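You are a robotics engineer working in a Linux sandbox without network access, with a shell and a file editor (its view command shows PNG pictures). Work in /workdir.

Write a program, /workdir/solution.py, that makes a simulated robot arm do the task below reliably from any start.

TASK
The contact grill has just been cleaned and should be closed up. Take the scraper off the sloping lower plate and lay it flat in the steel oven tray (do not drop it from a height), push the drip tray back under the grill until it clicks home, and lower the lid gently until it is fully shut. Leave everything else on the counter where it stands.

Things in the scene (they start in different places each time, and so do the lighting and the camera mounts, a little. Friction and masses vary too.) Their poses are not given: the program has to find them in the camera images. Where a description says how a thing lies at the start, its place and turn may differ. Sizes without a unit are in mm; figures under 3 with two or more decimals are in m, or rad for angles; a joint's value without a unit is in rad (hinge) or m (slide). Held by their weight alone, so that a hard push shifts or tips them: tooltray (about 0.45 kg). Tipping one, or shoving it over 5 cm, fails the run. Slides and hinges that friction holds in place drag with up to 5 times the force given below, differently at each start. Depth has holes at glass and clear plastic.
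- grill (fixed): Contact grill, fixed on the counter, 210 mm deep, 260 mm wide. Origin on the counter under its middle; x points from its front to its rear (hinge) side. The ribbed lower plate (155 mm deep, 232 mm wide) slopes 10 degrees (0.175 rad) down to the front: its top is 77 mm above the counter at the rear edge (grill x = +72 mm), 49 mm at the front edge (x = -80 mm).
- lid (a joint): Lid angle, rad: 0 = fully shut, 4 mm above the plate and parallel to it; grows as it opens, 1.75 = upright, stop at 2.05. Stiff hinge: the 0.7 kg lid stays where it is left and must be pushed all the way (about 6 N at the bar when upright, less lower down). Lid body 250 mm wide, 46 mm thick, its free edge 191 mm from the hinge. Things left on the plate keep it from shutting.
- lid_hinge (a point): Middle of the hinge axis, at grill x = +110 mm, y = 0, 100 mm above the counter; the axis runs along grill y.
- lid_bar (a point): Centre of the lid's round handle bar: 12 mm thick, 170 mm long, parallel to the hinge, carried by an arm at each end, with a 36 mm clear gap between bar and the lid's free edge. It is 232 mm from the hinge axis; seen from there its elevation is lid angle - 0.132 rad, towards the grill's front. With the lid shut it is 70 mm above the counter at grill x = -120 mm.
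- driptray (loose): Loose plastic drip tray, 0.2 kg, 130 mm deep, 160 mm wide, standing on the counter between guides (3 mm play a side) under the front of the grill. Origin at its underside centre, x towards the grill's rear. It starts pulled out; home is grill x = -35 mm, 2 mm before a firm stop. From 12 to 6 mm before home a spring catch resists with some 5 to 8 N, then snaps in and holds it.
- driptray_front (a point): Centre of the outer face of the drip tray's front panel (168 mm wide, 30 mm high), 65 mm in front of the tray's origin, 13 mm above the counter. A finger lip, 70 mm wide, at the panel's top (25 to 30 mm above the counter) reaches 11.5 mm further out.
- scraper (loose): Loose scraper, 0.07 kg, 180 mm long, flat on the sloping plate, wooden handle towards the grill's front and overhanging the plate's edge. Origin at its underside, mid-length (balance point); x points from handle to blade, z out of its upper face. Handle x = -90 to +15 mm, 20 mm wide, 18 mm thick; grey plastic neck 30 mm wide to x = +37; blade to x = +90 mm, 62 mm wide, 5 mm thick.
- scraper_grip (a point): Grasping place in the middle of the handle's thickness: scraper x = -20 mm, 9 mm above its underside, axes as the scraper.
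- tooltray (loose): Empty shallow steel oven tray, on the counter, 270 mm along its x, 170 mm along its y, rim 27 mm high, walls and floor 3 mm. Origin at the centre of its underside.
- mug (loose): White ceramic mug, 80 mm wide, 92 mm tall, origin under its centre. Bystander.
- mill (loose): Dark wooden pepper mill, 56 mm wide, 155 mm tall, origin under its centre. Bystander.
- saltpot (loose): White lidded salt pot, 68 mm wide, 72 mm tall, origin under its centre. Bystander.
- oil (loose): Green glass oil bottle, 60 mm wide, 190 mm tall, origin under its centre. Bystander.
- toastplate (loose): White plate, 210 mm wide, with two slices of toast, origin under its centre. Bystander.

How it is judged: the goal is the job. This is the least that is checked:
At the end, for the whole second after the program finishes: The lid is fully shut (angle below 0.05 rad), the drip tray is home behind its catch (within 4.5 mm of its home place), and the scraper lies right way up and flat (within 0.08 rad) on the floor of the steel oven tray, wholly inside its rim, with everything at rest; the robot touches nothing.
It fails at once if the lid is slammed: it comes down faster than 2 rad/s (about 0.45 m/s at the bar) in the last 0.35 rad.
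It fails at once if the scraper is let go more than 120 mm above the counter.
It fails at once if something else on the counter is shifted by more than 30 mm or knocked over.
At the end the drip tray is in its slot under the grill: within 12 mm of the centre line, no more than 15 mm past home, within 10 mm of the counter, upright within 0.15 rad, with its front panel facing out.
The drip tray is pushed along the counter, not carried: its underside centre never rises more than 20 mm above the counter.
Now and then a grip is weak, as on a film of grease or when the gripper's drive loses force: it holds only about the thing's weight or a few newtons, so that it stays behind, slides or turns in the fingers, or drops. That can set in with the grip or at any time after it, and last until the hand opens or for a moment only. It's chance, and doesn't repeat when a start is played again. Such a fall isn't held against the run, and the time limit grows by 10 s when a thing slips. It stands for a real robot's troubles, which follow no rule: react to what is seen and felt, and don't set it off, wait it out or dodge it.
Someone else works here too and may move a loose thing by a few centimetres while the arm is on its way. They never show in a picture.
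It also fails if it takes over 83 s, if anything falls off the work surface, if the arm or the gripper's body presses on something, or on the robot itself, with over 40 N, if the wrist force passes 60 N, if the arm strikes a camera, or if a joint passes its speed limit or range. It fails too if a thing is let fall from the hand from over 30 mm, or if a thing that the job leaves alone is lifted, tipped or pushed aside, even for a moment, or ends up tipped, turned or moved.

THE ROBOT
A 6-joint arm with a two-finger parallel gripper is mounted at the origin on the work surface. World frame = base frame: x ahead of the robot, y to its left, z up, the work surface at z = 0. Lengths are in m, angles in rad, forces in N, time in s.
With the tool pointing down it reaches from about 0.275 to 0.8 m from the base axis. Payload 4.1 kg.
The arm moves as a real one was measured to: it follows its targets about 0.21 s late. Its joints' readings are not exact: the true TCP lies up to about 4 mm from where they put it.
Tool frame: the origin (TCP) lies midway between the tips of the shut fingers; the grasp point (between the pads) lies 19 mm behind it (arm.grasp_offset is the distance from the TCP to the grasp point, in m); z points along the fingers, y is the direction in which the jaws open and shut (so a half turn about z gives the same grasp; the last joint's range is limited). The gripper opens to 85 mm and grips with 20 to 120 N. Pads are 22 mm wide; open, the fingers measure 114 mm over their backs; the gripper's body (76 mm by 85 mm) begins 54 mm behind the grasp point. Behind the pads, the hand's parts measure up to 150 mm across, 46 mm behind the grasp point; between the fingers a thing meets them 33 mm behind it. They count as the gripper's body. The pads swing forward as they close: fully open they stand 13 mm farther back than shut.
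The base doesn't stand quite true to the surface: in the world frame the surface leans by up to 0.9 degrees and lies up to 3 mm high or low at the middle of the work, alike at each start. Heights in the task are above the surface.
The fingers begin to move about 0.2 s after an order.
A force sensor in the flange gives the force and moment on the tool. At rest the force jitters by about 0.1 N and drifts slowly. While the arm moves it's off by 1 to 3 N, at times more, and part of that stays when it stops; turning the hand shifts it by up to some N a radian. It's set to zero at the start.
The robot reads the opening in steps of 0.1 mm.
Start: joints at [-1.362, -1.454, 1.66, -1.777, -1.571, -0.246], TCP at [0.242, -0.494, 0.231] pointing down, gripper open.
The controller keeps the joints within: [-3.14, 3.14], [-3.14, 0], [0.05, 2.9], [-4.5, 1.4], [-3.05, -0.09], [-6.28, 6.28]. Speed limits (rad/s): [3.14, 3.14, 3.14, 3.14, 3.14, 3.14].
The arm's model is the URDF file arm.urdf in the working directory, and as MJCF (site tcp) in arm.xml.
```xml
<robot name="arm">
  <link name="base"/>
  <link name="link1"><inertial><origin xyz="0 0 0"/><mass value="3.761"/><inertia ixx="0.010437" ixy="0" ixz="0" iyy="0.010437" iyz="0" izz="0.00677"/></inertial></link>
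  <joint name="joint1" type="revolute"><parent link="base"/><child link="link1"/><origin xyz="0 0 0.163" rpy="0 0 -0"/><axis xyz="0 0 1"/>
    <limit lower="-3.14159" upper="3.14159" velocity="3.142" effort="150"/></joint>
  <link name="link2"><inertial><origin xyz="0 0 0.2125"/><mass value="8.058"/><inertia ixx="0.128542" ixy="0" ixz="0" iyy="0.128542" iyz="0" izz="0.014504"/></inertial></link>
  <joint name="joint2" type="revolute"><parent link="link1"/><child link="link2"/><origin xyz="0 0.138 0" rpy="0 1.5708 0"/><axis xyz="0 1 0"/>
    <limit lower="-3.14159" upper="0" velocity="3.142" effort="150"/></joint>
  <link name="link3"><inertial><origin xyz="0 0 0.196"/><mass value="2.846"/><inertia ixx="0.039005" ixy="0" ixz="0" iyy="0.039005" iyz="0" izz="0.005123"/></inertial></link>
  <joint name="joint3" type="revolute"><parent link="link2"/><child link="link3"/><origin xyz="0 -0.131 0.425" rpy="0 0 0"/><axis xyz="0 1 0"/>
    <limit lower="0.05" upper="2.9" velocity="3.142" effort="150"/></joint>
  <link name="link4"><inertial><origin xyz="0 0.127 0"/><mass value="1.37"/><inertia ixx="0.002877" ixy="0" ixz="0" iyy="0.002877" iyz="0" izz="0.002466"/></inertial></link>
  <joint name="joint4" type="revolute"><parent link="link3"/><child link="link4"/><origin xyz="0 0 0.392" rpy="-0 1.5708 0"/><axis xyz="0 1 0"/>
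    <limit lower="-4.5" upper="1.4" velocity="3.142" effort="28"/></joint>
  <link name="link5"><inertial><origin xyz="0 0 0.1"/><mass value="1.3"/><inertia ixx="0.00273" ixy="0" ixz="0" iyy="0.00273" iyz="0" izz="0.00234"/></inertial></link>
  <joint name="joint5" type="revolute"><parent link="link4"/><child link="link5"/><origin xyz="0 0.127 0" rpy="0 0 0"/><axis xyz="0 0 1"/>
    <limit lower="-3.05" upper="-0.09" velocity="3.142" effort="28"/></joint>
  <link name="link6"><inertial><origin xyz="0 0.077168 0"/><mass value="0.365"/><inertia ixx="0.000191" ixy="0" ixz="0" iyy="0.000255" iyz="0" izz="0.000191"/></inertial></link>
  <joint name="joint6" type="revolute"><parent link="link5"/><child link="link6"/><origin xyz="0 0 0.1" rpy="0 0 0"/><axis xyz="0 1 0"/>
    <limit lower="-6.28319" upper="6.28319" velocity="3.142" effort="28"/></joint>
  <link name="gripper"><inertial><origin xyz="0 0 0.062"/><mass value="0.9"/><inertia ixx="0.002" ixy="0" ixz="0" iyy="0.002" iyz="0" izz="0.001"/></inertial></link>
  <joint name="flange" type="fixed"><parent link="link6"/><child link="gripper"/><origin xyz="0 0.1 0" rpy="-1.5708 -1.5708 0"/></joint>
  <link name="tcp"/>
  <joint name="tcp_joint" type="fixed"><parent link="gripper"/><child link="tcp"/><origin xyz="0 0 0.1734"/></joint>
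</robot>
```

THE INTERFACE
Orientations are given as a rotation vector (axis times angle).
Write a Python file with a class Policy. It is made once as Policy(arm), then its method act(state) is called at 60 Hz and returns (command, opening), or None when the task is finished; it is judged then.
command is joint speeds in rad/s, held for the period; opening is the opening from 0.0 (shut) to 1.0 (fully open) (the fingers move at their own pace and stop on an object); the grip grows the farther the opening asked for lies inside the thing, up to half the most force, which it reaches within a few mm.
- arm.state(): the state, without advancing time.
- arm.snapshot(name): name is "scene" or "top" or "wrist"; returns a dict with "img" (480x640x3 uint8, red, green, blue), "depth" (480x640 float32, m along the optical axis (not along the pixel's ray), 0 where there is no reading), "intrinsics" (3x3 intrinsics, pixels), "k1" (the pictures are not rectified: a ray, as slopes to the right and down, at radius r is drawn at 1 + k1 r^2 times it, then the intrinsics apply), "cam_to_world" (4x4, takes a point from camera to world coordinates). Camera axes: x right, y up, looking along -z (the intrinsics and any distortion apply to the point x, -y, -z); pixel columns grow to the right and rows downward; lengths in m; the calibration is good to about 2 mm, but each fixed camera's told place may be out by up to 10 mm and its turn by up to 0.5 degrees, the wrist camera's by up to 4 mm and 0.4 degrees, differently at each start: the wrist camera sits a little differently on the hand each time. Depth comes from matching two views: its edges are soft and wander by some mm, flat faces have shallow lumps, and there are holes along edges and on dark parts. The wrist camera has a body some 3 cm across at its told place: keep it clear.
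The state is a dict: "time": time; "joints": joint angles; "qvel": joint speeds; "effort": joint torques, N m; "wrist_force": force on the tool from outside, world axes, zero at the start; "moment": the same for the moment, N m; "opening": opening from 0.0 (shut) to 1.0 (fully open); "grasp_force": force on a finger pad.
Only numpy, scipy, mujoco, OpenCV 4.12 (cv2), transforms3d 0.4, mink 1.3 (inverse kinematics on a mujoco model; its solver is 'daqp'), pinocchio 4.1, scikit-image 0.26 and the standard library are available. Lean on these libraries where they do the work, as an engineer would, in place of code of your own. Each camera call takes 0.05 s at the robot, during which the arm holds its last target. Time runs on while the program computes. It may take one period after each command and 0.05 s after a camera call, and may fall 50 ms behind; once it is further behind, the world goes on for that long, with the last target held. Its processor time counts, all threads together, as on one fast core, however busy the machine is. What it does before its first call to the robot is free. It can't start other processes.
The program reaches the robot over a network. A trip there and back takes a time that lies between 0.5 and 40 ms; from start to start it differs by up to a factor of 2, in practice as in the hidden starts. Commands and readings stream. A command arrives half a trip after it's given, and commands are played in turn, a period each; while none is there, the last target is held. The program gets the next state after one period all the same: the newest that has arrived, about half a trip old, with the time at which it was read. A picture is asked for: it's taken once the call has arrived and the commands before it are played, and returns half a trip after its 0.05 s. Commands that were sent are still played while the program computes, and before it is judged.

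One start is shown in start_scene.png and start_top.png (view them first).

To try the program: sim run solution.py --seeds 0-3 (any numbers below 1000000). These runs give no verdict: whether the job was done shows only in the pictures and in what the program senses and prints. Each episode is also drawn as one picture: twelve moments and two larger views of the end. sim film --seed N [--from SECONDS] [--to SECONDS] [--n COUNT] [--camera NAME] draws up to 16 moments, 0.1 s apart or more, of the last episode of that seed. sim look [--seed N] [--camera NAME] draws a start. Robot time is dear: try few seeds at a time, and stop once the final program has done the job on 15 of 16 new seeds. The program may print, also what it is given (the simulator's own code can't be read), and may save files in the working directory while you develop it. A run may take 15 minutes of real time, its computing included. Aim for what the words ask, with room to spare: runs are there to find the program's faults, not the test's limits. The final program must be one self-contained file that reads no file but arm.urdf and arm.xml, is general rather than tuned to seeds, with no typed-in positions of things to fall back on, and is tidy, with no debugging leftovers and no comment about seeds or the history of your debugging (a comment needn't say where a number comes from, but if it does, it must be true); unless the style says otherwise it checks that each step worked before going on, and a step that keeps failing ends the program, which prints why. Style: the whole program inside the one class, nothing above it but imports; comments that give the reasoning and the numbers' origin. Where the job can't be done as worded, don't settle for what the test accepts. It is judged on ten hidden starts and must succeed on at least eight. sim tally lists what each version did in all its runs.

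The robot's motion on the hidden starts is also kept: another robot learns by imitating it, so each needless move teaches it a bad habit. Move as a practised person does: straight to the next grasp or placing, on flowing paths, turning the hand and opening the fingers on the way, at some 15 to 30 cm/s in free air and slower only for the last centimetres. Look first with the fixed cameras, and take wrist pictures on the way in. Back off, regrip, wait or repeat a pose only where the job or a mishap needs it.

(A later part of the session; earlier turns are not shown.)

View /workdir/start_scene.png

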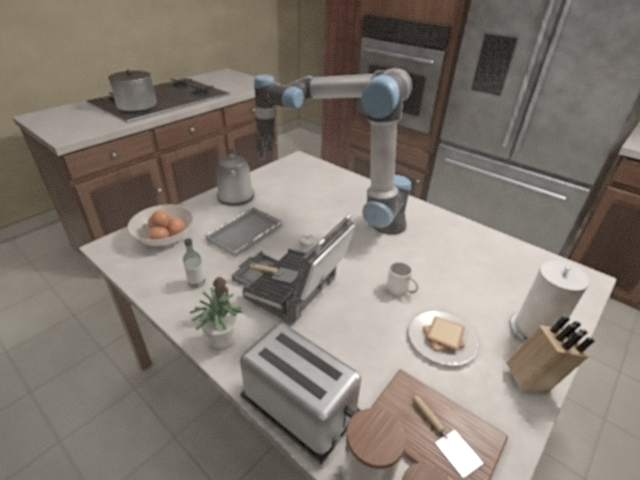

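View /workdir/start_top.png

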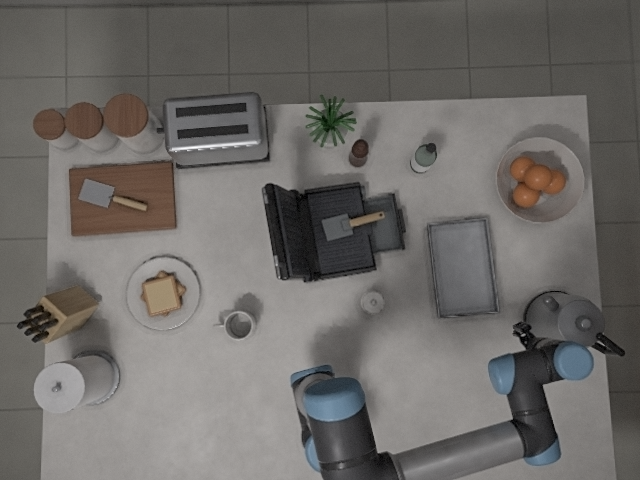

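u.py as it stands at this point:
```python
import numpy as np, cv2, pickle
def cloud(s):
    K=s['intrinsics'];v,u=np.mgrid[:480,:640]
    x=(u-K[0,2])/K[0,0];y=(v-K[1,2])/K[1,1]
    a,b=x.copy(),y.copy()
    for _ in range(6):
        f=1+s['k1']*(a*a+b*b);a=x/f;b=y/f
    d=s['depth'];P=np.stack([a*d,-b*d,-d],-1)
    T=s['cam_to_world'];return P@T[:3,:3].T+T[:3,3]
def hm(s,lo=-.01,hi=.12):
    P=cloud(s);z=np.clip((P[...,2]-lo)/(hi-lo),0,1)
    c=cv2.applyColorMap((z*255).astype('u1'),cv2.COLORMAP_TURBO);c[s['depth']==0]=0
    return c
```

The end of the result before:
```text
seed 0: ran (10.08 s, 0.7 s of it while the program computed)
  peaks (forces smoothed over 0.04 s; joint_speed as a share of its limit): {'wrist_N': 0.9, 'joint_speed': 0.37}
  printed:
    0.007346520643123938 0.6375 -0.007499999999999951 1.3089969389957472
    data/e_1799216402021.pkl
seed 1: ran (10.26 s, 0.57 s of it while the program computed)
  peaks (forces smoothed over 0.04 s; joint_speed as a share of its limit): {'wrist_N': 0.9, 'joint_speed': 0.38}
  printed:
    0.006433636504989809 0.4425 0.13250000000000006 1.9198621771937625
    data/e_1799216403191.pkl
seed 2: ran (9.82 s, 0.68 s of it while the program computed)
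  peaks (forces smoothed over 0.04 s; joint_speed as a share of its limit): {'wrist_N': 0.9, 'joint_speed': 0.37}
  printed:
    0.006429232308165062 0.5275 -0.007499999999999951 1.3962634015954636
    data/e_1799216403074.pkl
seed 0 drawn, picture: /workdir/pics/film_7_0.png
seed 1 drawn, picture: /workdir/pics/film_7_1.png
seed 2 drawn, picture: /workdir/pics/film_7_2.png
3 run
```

```bash
cd /workdir; python -c "
from u import *
d=pickle.load(open('data/e_1799216403074.pkl','rb'))
W=[p for p in d['pics'] if p['name']=='wrist'][2:]
g=lambda i:((i/255.)**.6*255).astype('u1')
cv2.imwrite('m.png',np.vstack([np.hstack([g(p['img'][...,::-1]),hm(p)]) for p in W]))
for p in d['pics']: print(p['name'],p['st']['time'],p['after']['time'])
L=np.array(d['log']);np.set_printoptions(precision=4,suppress=True,linewidth=200)
print(L[:200:4,[0,1,2,3,7,8,9,10,11,12]])
"
```

View /workdir/m.png

View /workdir/pics/film_7_2.png

```text
top 0.0 0.0583
scene 0.0 0.1083
wrist 0.0 0.1667
wrist 2.375 2.4333
wrist 3.3333 3.4
wrist 4.8167 4.875
wrist 6.175 6.2417
wrist 8.3583 8.4167
top 8.3583 8.475
scene 8.3583 8.525
[[ 0.      0.2416 -0.4941  0.2313  0.2416 -0.4941  0.2313  0.      0.      0.    ]
 [ 0.9083  0.2421 -0.4935  0.2314  0.2416 -0.4941  0.2313  0.0817  0.1909 -0.0905]
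 [ 0.975   0.2442 -0.491   0.2316  0.2417 -0.494   0.2313 -0.009   0.1122  0.2972]
 [ 1.0417  0.249  -0.4856  0.2321  0.2419 -0.4937  0.2313 -0.3669 -0.3761  0.3804]
 [ 1.1083  0.2565 -0.4769  0.233   0.2429 -0.4925  0.2314 -0.4487 -0.7556  0.4658]
 [ 1.175   0.2662 -0.4657  0.2341  0.2455 -0.4896  0.2317 -1.539  -1.3113 -0.29  ]
 [ 1.2417  0.277  -0.4533  0.2353  0.25   -0.4845  0.2322 -0.719  -0.5426  0.1117]
 [ 1.3083  0.2879 -0.4407  0.2366  0.2566 -0.477   0.2329 -0.6389 -2.1892 -0.5946]
 [ 1.375   0.2988 -0.4281  0.2378  0.265  -0.4677  0.2339 -0.3828 -2.028  -1.3909]
 [ 1.4417  0.3097 -0.4156  0.2391  0.2744 -0.457   0.235  -0.5779 -0.2892 -1.3817]
 [ 1.5083  0.3206 -0.403   0.2403  0.2846 -0.4455  0.2362  0.0755 -0.7089 -1.3192]
 [ 1.575   0.3314 -0.3905  0.2416  0.2951 -0.4335  0.2374 -0.8654  0.5653  0.2049]
 [ 1.6417  0.3423 -0.3779  0.2428  0.3058 -0.4213  0.2386  0.5976 -0.9842 -0.7599]
 [ 1.7083  0.3532 -0.3654  0.2441  0.3166 -0.409   0.2398  0.6233 -1.1863 -1.5766]
 [ 1.775   0.3641 -0.3528  0.2453  0.3274 -0.3965  0.241  -0.4643 -1.3463 -0.3296]
 [ 1.8417  0.375  -0.3403  0.2465  0.3382 -0.384   0.2423  1.0605 -0.674  -0.6611]
 [ 1.9083  0.3859 -0.3277  0.2478  0.3491 -0.3715  0.2435 -1.7521 -1.4395  1.6388]
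 [ 1.975   0.3968 -0.3151  0.249   0.36   -0.359   0.2447 -1.8451  0.0972 -1.5813]
 [ 2.0417  0.4077 -0.3026  0.2503  0.3709 -0.3464  0.246  -0.5859 -1.2626  0.2133]
 [ 2.1083  0.4186 -0.29    0.2515  0.3817 -0.3339  0.2472  0.1627 -1.923  -1.8167]
 [ 2.175   0.4294 -0.2775  0.2528  0.3926 -0.3214  0.2485 -0.4784  0.5718 -0.371 ]
 [ 2.2417  0.4403 -0.2649  0.254   0.4035 -0.3088  0.2497 -1.6682 -0.5789  0.0088]
 [ 2.3083  0.4512 -0.2524  0.2553  0.4144 -0.2963  0.251   0.3794 -0.8747 -0.2259]
 [ 2.375   0.4621 -0.2398  0.2565  0.4252 -0.2838  0.2522 -1.926  -0.9472 -0.3696]
 [ 2.5     0.4726 -0.2277  0.2577  0.4444 -0.2616  0.2544 -0.5298 -0.8966 -0.2796]
 [ 2.5667  0.4815 -0.2175  0.2587  0.4524 -0.2521  0.2553 -1.0253 -1.8305  0.71  ]
 [ 2.6333  0.4878 -0.2102  0.2594  0.4608 -0.2423  0.2563 -1.1079 -2.3213  0.0129]
 [ 2.7     0.4913 -0.2061  0.2598  0.4692 -0.2326  0.2573 -1.4186 -1.5828 -0.3854]
 [ 2.7667  0.4926 -0.2046  0.26    0.4768 -0.2237  0.2582 -0.7127  0.4905 -1.6674]
 [ 2.8333  0.4928 -0.2045  0.26    0.4827 -0.2166  0.2589 -1.5223  0.0088 -1.3473]
 [ 2.9     0.4928 -0.2045  0.26    0.4869 -0.2116  0.2593 -1.483  -0.0915 -0.8752]
 [ 2.9667  0.4928 -0.2045  0.26    0.4895 -0.2085  0.2596 -0.8834 -1.4578  0.1261]
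 [ 3.0333  0.4928 -0.2045  0.26    0.4909 -0.2067  0.2598 -0.8235 -1.5195 -0.0625]
 [ 3.1     0.4928 -0.2045  0.26    0.4918 -0.2057  0.2599 -1.0245 -1.1912 -0.6936]
 [ 3.1667  0.4928 -0.2045  0.26    0.4922 -0.2051  0.2599 -0.5838 -1.1955 -0.3218]
 [ 3.2333  0.4928 -0.2045  0.26    0.4925 -0.2048  0.26   -1.0459 -2.0252 -0.2085]
 [ 3.3     0.4928 -0.2045  0.26    0.4926 -0.2047  0.26   -0.7534 -1.6171 -0.2713]
 [ 3.4333  0.4928 -0.2043  0.2599  0.4927 -0.2045  0.26   -0.7651 -1.5063 -0.2935]
 [ 3.5     0.4931 -0.2028  0.2589  0.4927 -0.2045  0.26   -0.8136 -1.5952 -0.0993]
 [ 3.5667  0.4938 -0.1985  0.2562  0.4928 -0.2044  0.2599 -1.0389 -1.6343 -0.0983]
 [ 3.6333  0.4952 -0.1907  0.2511  0.4929 -0.2036  0.2595 -0.964  -1.9163  0.1995]
 [ 3.7     0.4971 -0.1796  0.244   0.4933 -0.2015  0.258  -1.1924 -2.6096  0.5999]
 [ 3.7667  0.4995 -0.1664  0.2354  0.4942 -0.1972  0.2552 -2.1181 -1.3944  0.3628]
 [ 3.8333  0.5019 -0.1525  0.2264  0.4956 -0.1902  0.2507 -1.7491 -1.8182  1.1651]
 [ 3.9     0.5044 -0.1387  0.2175  0.4974 -0.1808  0.2446 -1.49   -1.3527  0.9179]
 [ 3.9667  0.5068 -0.1251  0.2087  0.4995 -0.1696  0.2373 -0.5401 -1.1651 -0.1044]
 [ 4.0333  0.5089 -0.1131  0.201   0.5018 -0.1572  0.2293  0.9242 -2.0864 -0.9027]
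 [ 4.1     0.5104 -0.1042  0.1952  0.5042 -0.1444  0.221  -0.7385 -2.0713 -0.4873]
 [ 4.1667  0.5114 -0.0988  0.1917  0.5063 -0.1319  0.2129 -3.6238 -0.28   -0.2009]
 [ 4.2333  0.5118 -0.0965  0.1902  0.5082 -0.1207  0.2057 -1.2539 -0.6317 -0.3684]]
```

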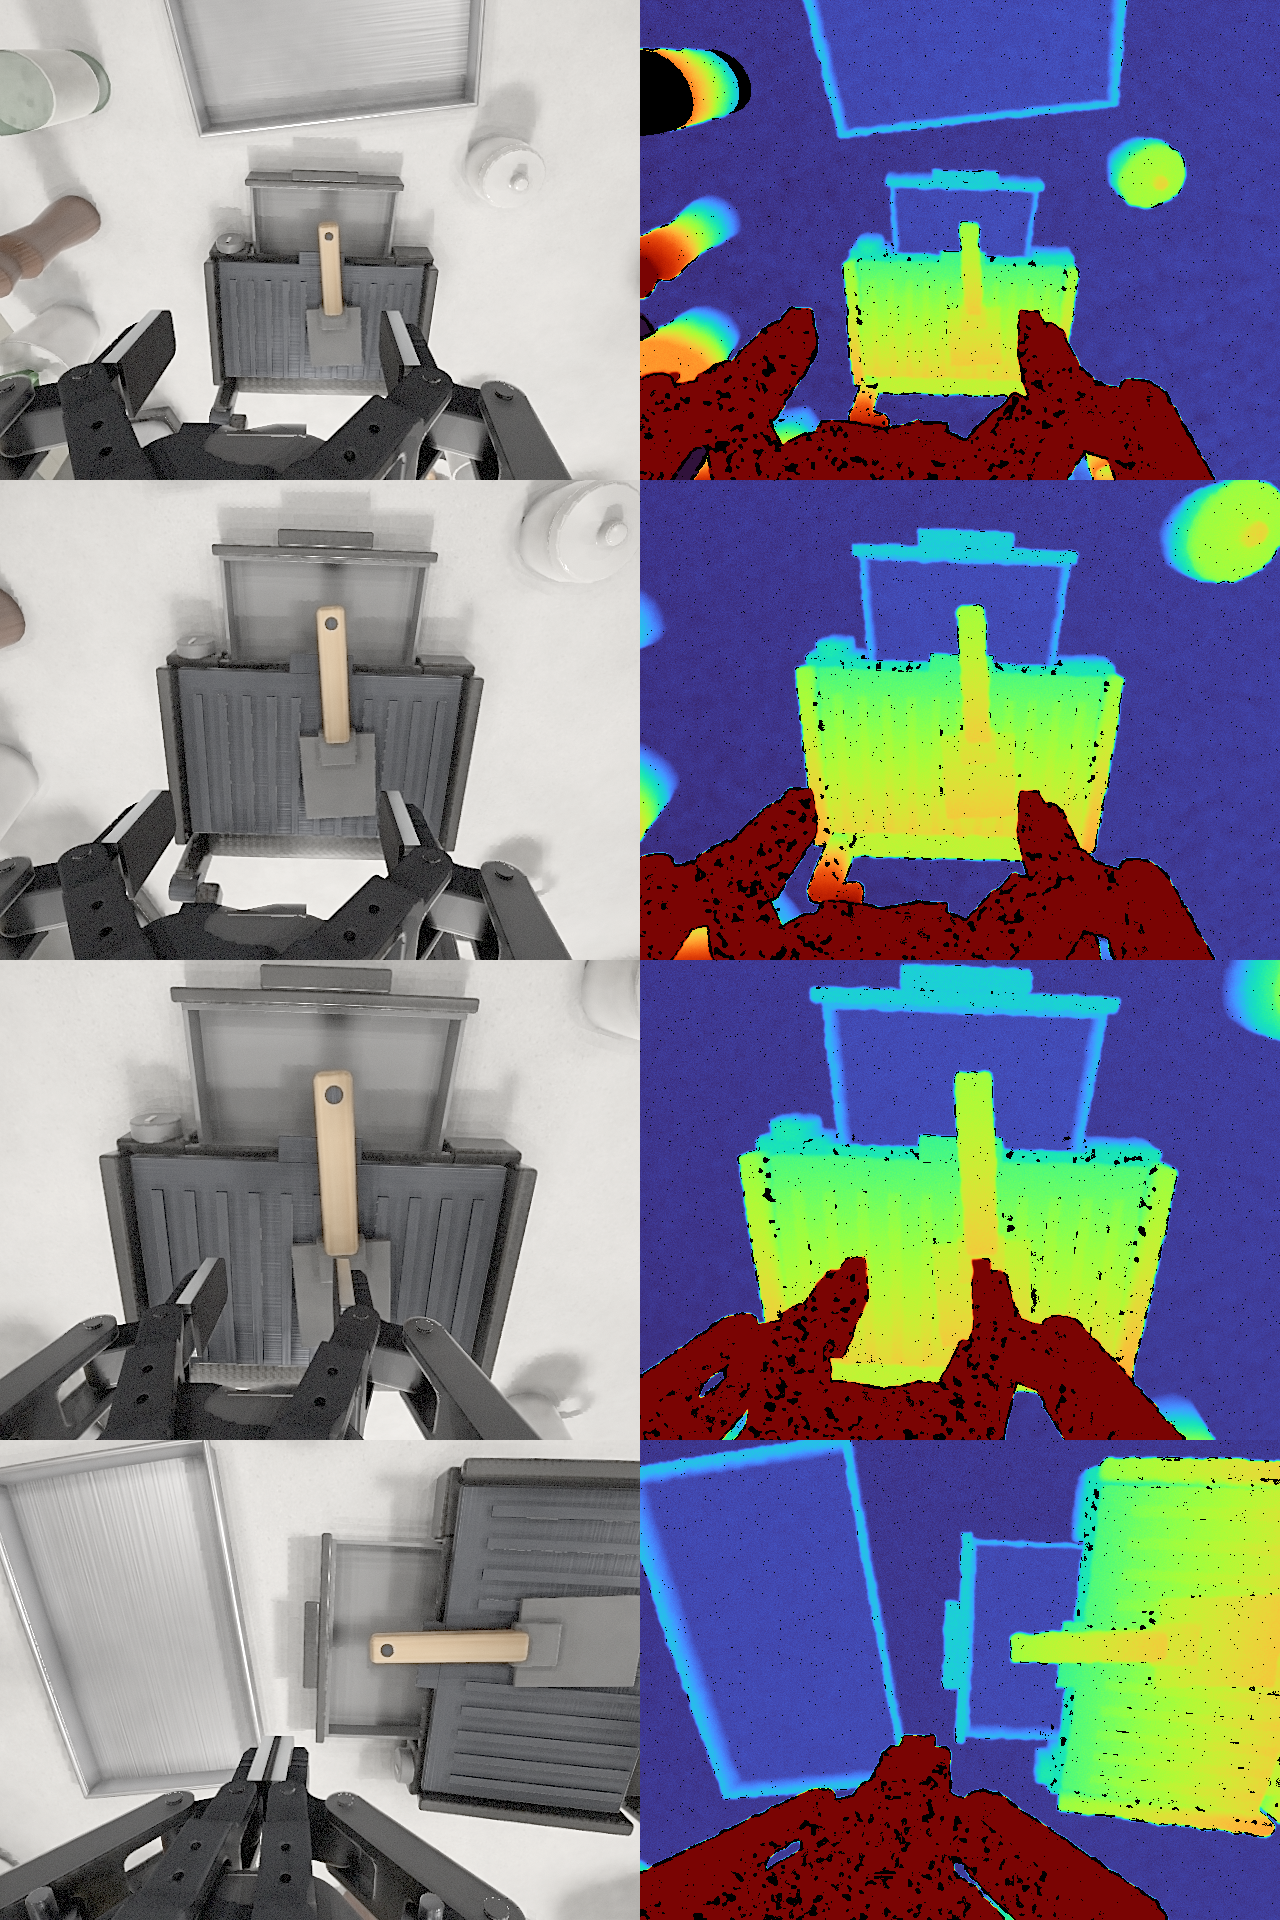

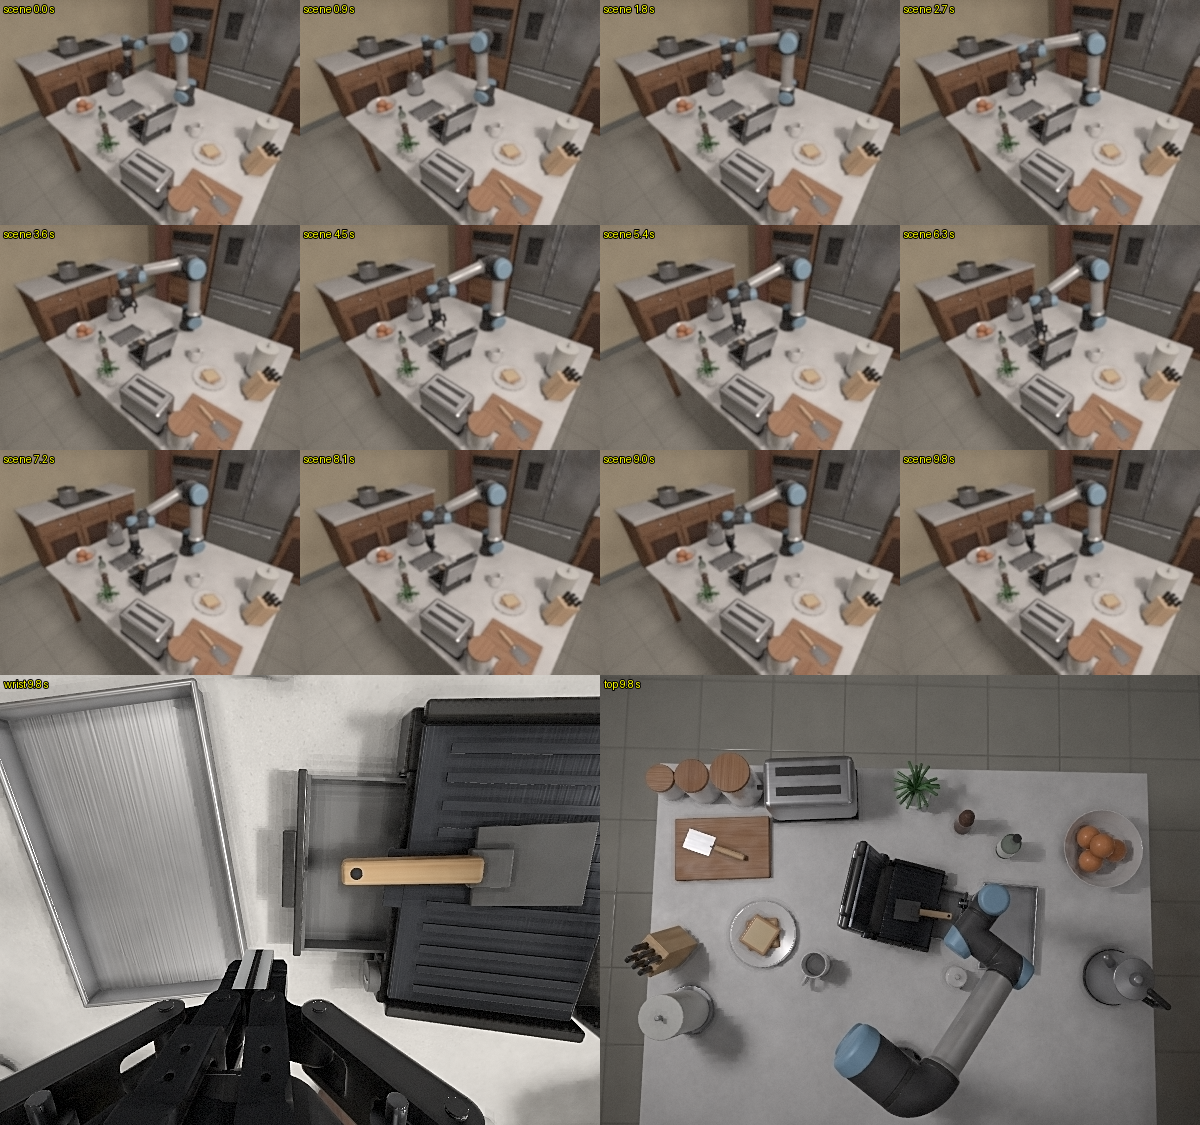

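```bash
cd /workdir; cat > v1.py <<'E'
from u import *
np.set_printoptions(precision=4,suppress=True,linewidth=200)
def plane(P):
    Q=P[abs(P[:,2])<.015][::11];c=np.r_[0,0,np.median(Q[:,2])];A=np.c_[Q[:,:2],np.ones(len(Q))]
    for tol in (.008,.004,.002,.0015):
        k=abs(Q[:,2]-A@c)<tol; c=np.linalg.lstsq(A[k],Q[k,2],rcond=None)[0]
    return c
rows=[]
for f,(gx,gy,a) in (('2021',(.6375,-.0075,1.309)),('3191',(.4425,.1325,1.92)),('3074',(.5275,-.0075,1.396))):
    d=pickle.load(open(f'data/e_179921640{f}.pkl','rb'))
    W=[p for p in d['pics'] if p['name']=='wrist'][1:]
    r=[]
    for j,p in enumerate(W):
        k=p['depth']>.17;P=cloud(p)[k];c=plane(P);print(c[:2],c@[gx,gy-.15,1])
        h=P[:,2]-P[:,:2]@c[:2]-c[2];x=(P[:,0]-gx)*np.cos(a)+(P[:,1]-gy)*np.sin(a);y=-(P[:,0]-gx)*np.sin(a)+(P[:,1]-gy)*np.cos(a)
        H=np.full((420,340),-1.);i=((x+.28)*1000).astype(int);jj=((y+.17)*1000).astype(int);k=(i>=0)&(i<420)&(jj>=0)&(jj<340)&(h<.11)
        np.maximum.at(H,(i[k],jj[k]),h[k]);C=cv2.applyColorMap(((H/.1).clip(0,1)*255).astype('u1'),cv2.COLORMAP_TURBO);C[H<-.5]=0
        for xx in (-80,0,72): C[xx+280,::3]=255
        for yy in (-130,0,130): C[::3,yy+170]=255
        r.append(C)
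        if f=='3074' and j==2:
            print('y=-60',(H[:,108:113].max(1)[::2]*1000).round().astype(int));print('y=-10',(H[:,158:163].max(1)[::2]*1000).round().astype(int));print('x=-30',(H[248:253].max(0)[::2]*1000).round().astype(int))
    rows.append(np.hstack(r))
cv2.imwrite('m.png',np.vstack(rows))
L=np.array(d['log']);t=np.arange(0,L[-1,0],1/240)
from scipy.signal import lfilter
best=[]
for dl in np.arange(0,.2,.005):
  for tau in np.arange(.02,.22,.005):
    i=np.searchsorted(L[:,0],t-dl).clip(1,None)-1;u=L[i,2]-L[0,2];al=1-np.exp(-1/240/tau);yv=lfilter([al],[1,al-1],u)
    k=(L[:,0]>3.4);best.append((np.std((np.interp(L[:,0],t,yv)+L[0,2]-L[:,8])[k]),dl,tau))
print(min(best));print(L[300:420:3,[0,16]].T)
E
python v1.py
```

View /workdir/m.png

```text
[ 0.0061 -0.0002] 0.0001788933284813687
[ 0.0052 -0.0034] 3.39712732593026e-05
[ 0.0068 -0.0022] -0.00024810839207493277
[ 0.0068 -0.0026] -4.279237357024922e-05
[-0.0064 -0.0076] -0.00018359720147784891
[0.0007 0.001 ] -5.202396020308821e-05
[0.0012 0.0007] -0.000220175994362051
[ 0.0011 -0.0001] -0.0008806226715126033
[ 0.0013 -0.0006] -0.0010224734192373767
[ 0.003  -0.0042] -0.0008598656170739427
[-0.0028 -0.0005] -0.0031682916834636973
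[-0.0032 -0.001 ] -0.0028120448351411586
[-0.0032 -0.001 ] -0.0029642250528298733
y=-60 [-1000 -1000 -1000 -1000 -1000 -1000 -1000 -1000 -1000 -1000 -1000 -1000 -1000 -1000 -1000 -1000 -1000 -1000 -1000 -1000 -1000 -1000 -1000 -1000 -1000     1     1     1     1     2     1     2     1
     1     2     1     1     1     2     0     2     1     1     1     0     1     1    20    31    31    31    27    24    23    24    24    24    24    25    25    24    24    23    24    24    26
    24    24    23    25    23    24    25    24    24    23    24    24    24    24    24    24    24    24    24    26    23    24    24    25    25    38    39    46    48    48    48    49    49
    50    50    50    51    53    53    53    55    54    55    55    54    55    55    56    55    56    56    57    56    58    58    59    60    59    59    61    61    62    60    61    62    63
    62    62    63    62    64    63    64    63    64    65    64    65    65    66    67    67    67    67    68    68    68    69    69    70    69    70    70    70    71    71    72    72    72
    72    72    73 -1000    70 -1000 -1000    65    65    64 -1000    64    65    64    65    65    65    65    65    64    65    64    64    64    62 -1000 -1000 -1000 -1000 -1000    52    51 -1000
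 -1000 -1000 -1000 -1000 -1000 -1000    38    36 -1000 -1000 -1000 -1000]
y=-10 [-1000 -1000 -1000 -1000 -1000 -1000 -1000 -1000 -1000 -1000 -1000 -1000 -1000 -1000 -1000 -1000 -1000 -1000 -1000 -1000 -1000 -1000 -1000 -1000 -1000 -1000     1     2     0     1     1     1     1
     1     0     1     2     1     1     1     2     1    24    31    31    31    31    31    30    31    31    31    28    24    14     4     4     4     4     4     4     3     4     5     4     4
     4     4     4     5     4     3     4     3     4     4     4     4     4     5     3     3     5     4     4     4     4     4     4     5    42    43    45    45    47    48    48    49    49
    49    50    49    51    50    51    52    52    52    54    53    54    54    54    55    56    55    55    56    57    57    57    57    58    57    59    60    58    60    60    61    62    62
    62    63    64    64    64    65    65    65    67    64    66    67    66    67    68    68    68    68    69    69    70    69    70    72    71    72    72    72    73    72    73    75    74
    75    75    74    72    72    70    69    68 -1000    65    64    65    64    64    63    65    65    65    65    64    65    64    64    64    63    62    61    58 -1000    55 -1000 -1000 -1000
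 -1000    48 -1000 -1000 -1000    41 -1000 -1000 -1000 -1000 -1000 -1000]
x=-30 [    0     1     1     1     2     1     1     1     1     2     2     2     3 -1000 -1000    13    17 -1000 -1000 -1000 -1000    37 -1000 -1000 -1000 -1000    59 -1000    66    68    69    69    69
    68    56    59    59    59    58    59    59    61    61    61    60    58    60    58    59    59    58    60    61    61    61    59    59    58    58    58    60    62    61    63    61    58
    59    58    58    59    58    60    61    62    61    59    58    59    58    58    59    60    60    60    61    62    66    65    67    66    66    66    66    70    70    71    71    71    71
    70    71    70    72    71    70    70    72    71    67    66    66    65    67    65    65    65    62    58    58    58    58    61    60    60    60    58    58    58    59    58    60    60
    60    60    59    58    57    57    58    59    58    60    60    61    59    59    58    57    57    58    55    65    67    68    68    68    66    64    61    55 -1000    49 -1000 -1000 -1000
    31 -1000 -1000 -1000 -1000]
[-0.0034 -0.0016] -0.0026584624044812964
[ 0.0006 -0.006 ] -0.0016963243782177337
(np.float64(0.00013659519472222407), np.float64(0.1), np.float64(0.12500000000000003))
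[[6.025  6.075  6.125  6.175  6.2917 6.3417 6.3917 6.4417 6.4917 6.5417 6.5917 6.6417 6.6917 6.7417 6.7917 6.8417 6.8917 6.9417 6.9917 7.0417 7.0917 7.1417 7.1917 7.2417 7.2917 7.3417 7.3917 7.4417
  7.4917 7.5417 7.5917 7.6417 7.6917 7.7417 7.7917 7.8417 7.8917 7.9417 7.9917 8.0417]
 [0.5498 0.5498 0.5498 0.5498 0.5498 0.5498 0.5498 0.5498 0.4952 0.4096 0.3208 0.2336 0.1448 0.0576 0.0031 0.     0.     0.     0.     0.     0.     0.     0.     0.     0.     0.     0.     0.
  0.     0.     0.     0.     0.     0.     0.     0.     0.     0.     0.     0.    ]]
```

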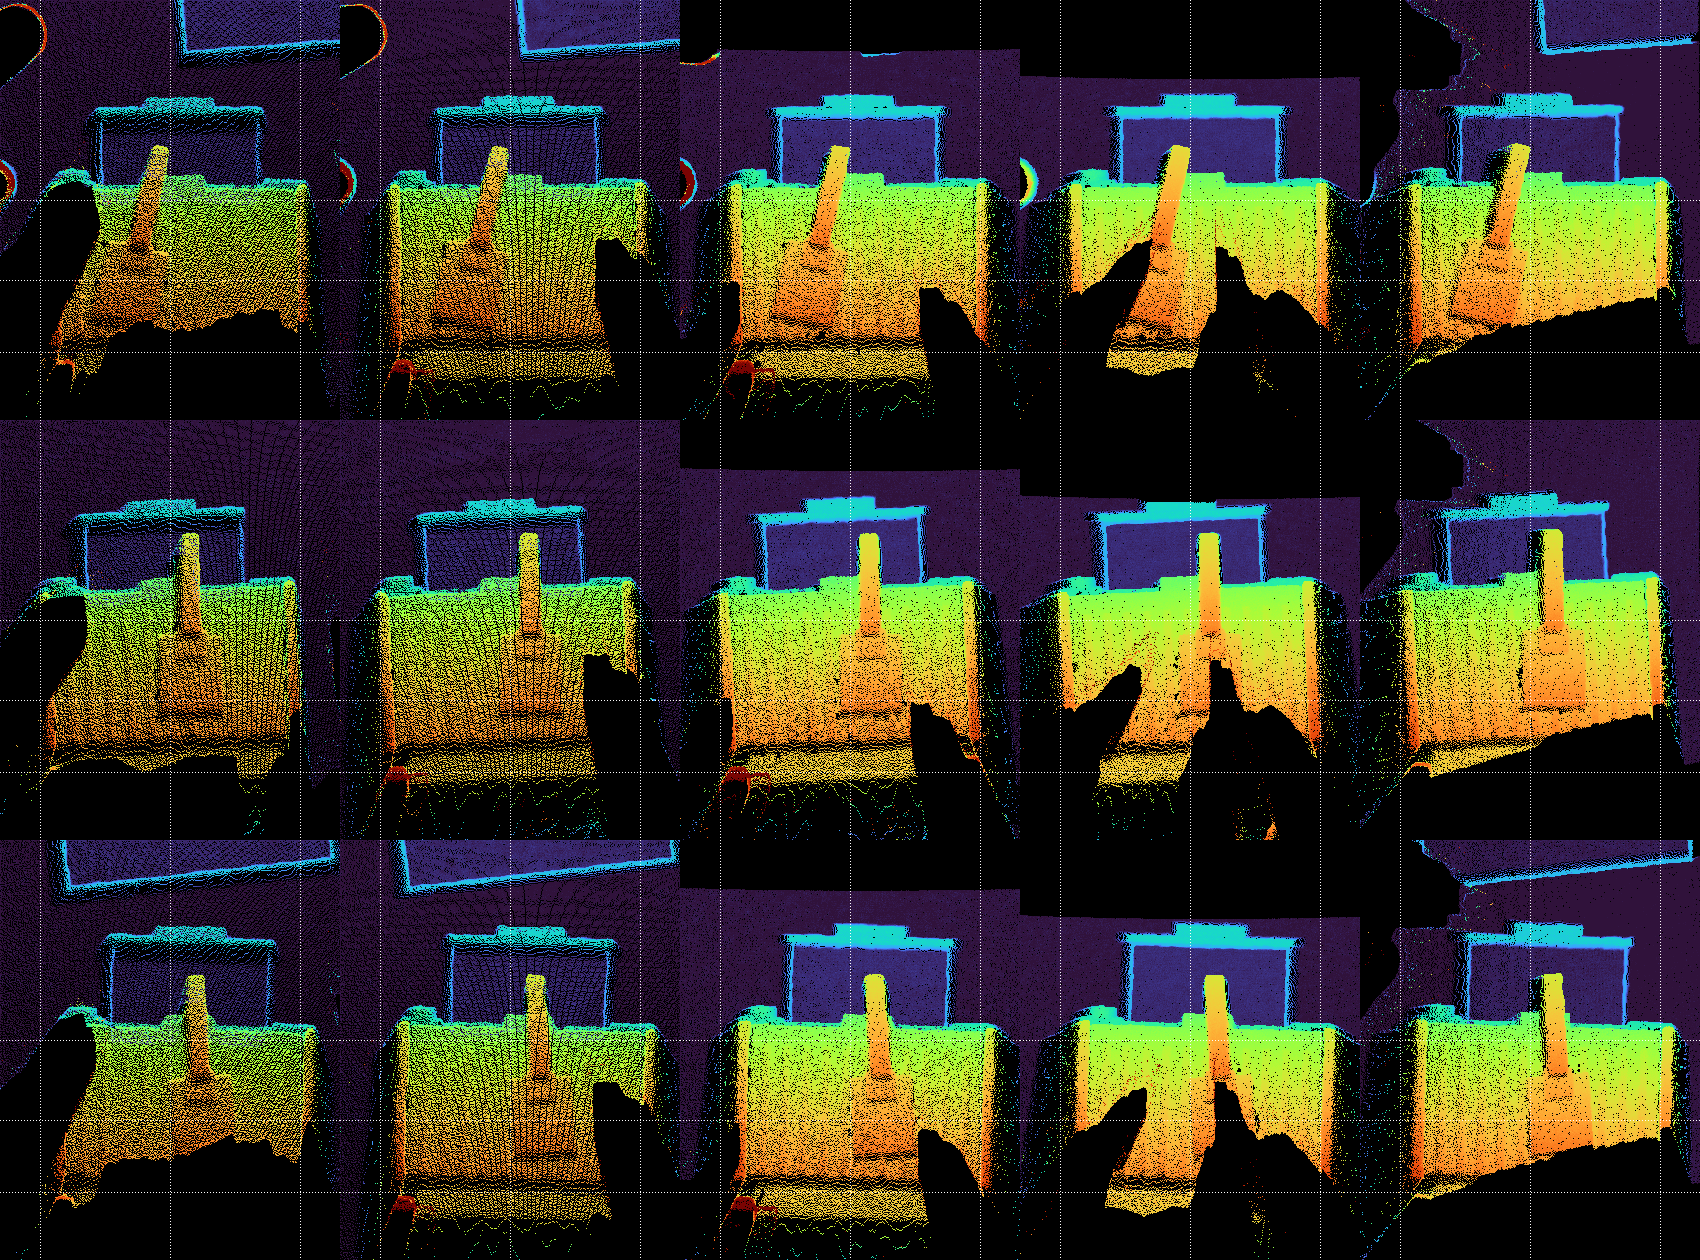

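```bash
cd /workdir; cat > v2.py <<'E'
from u import *
import mujoco
m=mujoco.MjModel.from_xml_path('arm.xml');D=mujoco.MjData(m)
rows=[];r2=[]
for f,(gx,gy,a) in (('2021',(.6375,-.0075,1.309)),('3191',(.4425,.1325,1.92)),('3074',(.5275,-.0075,1.396))):
    d=pickle.load(open(f'data/e_179921640{f}.pkl','rb'))
    p=[p for p in d['pics'] if p['name']=='wrist'][-1]
    D.qpos[:]=p['st']['joints'];mujoco.mj_kinematics(m,D)
    k=(p['depth']>0)&(p['depth']<.19);Q=(cloud(p)[k]-D.site_xpos[0])@D.site_xmat[0].reshape(3,3);C=p['img'][k][:,::-1]
    I=np.full((400,560,3),200,'u1');i=(Q[:,2]*4000+360).astype(int).clip(0,399);j=(Q[:,1]*4000+280).astype(int).clip(0,559);I[i,j]=cv2.applyColorMap((Q[:,0]*5000+50).clip(0,255).astype('u1'),cv2.COLORMAP_TURBO)[:,0]
    I[::40,::4]=0;I[::4,::40]=0
    rows.append(I)
    I=np.full((420,560,3),255,'u1')
    for p,col in zip(d['pics'][:2],((255,0,0),(0,0,255))):
        P=cloud(p)[p['depth']>0];x=(P[:,0]-gx)*np.cos(a)+(P[:,1]-gy)*np.sin(a);y=-(P[:,0]-gx)*np.sin(a)+(P[:,1]-gy)*np.cos(a)
        k=(abs(y)<.1)&(abs(x)<.27)&(abs(P[:,2]-.18)<.2);I[(390-P[k,2]*1000).astype(int),(x[k]*1000+280).astype(int)]=col
    cv2.circle(I,(390,290),232,(0,160,0));cv2.circle(I,(390,290),191,(0,160,0));cv2.circle(I,(390,290),3,(0,160,0));r2.append(I)
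cv2.imwrite('m.png',np.vstack([np.hstack(rows),np.hstack(r2)]))
E
python v2.py; for s in $(seq 10 33); do sim look --seed $s --camera top; done > looks.txt; python -c "
import cv2,numpy as np
I=[cv2.imread(l.split()[-1])[100:370,180:540] for l in open('looks.txt')]
cv2.imwrite('m2.png',np.vstack([np.hstack(I[i:i+4]) for i in range(0,24,4)]))
"
```

View /workdir/m.png

View /workdir/m2.png

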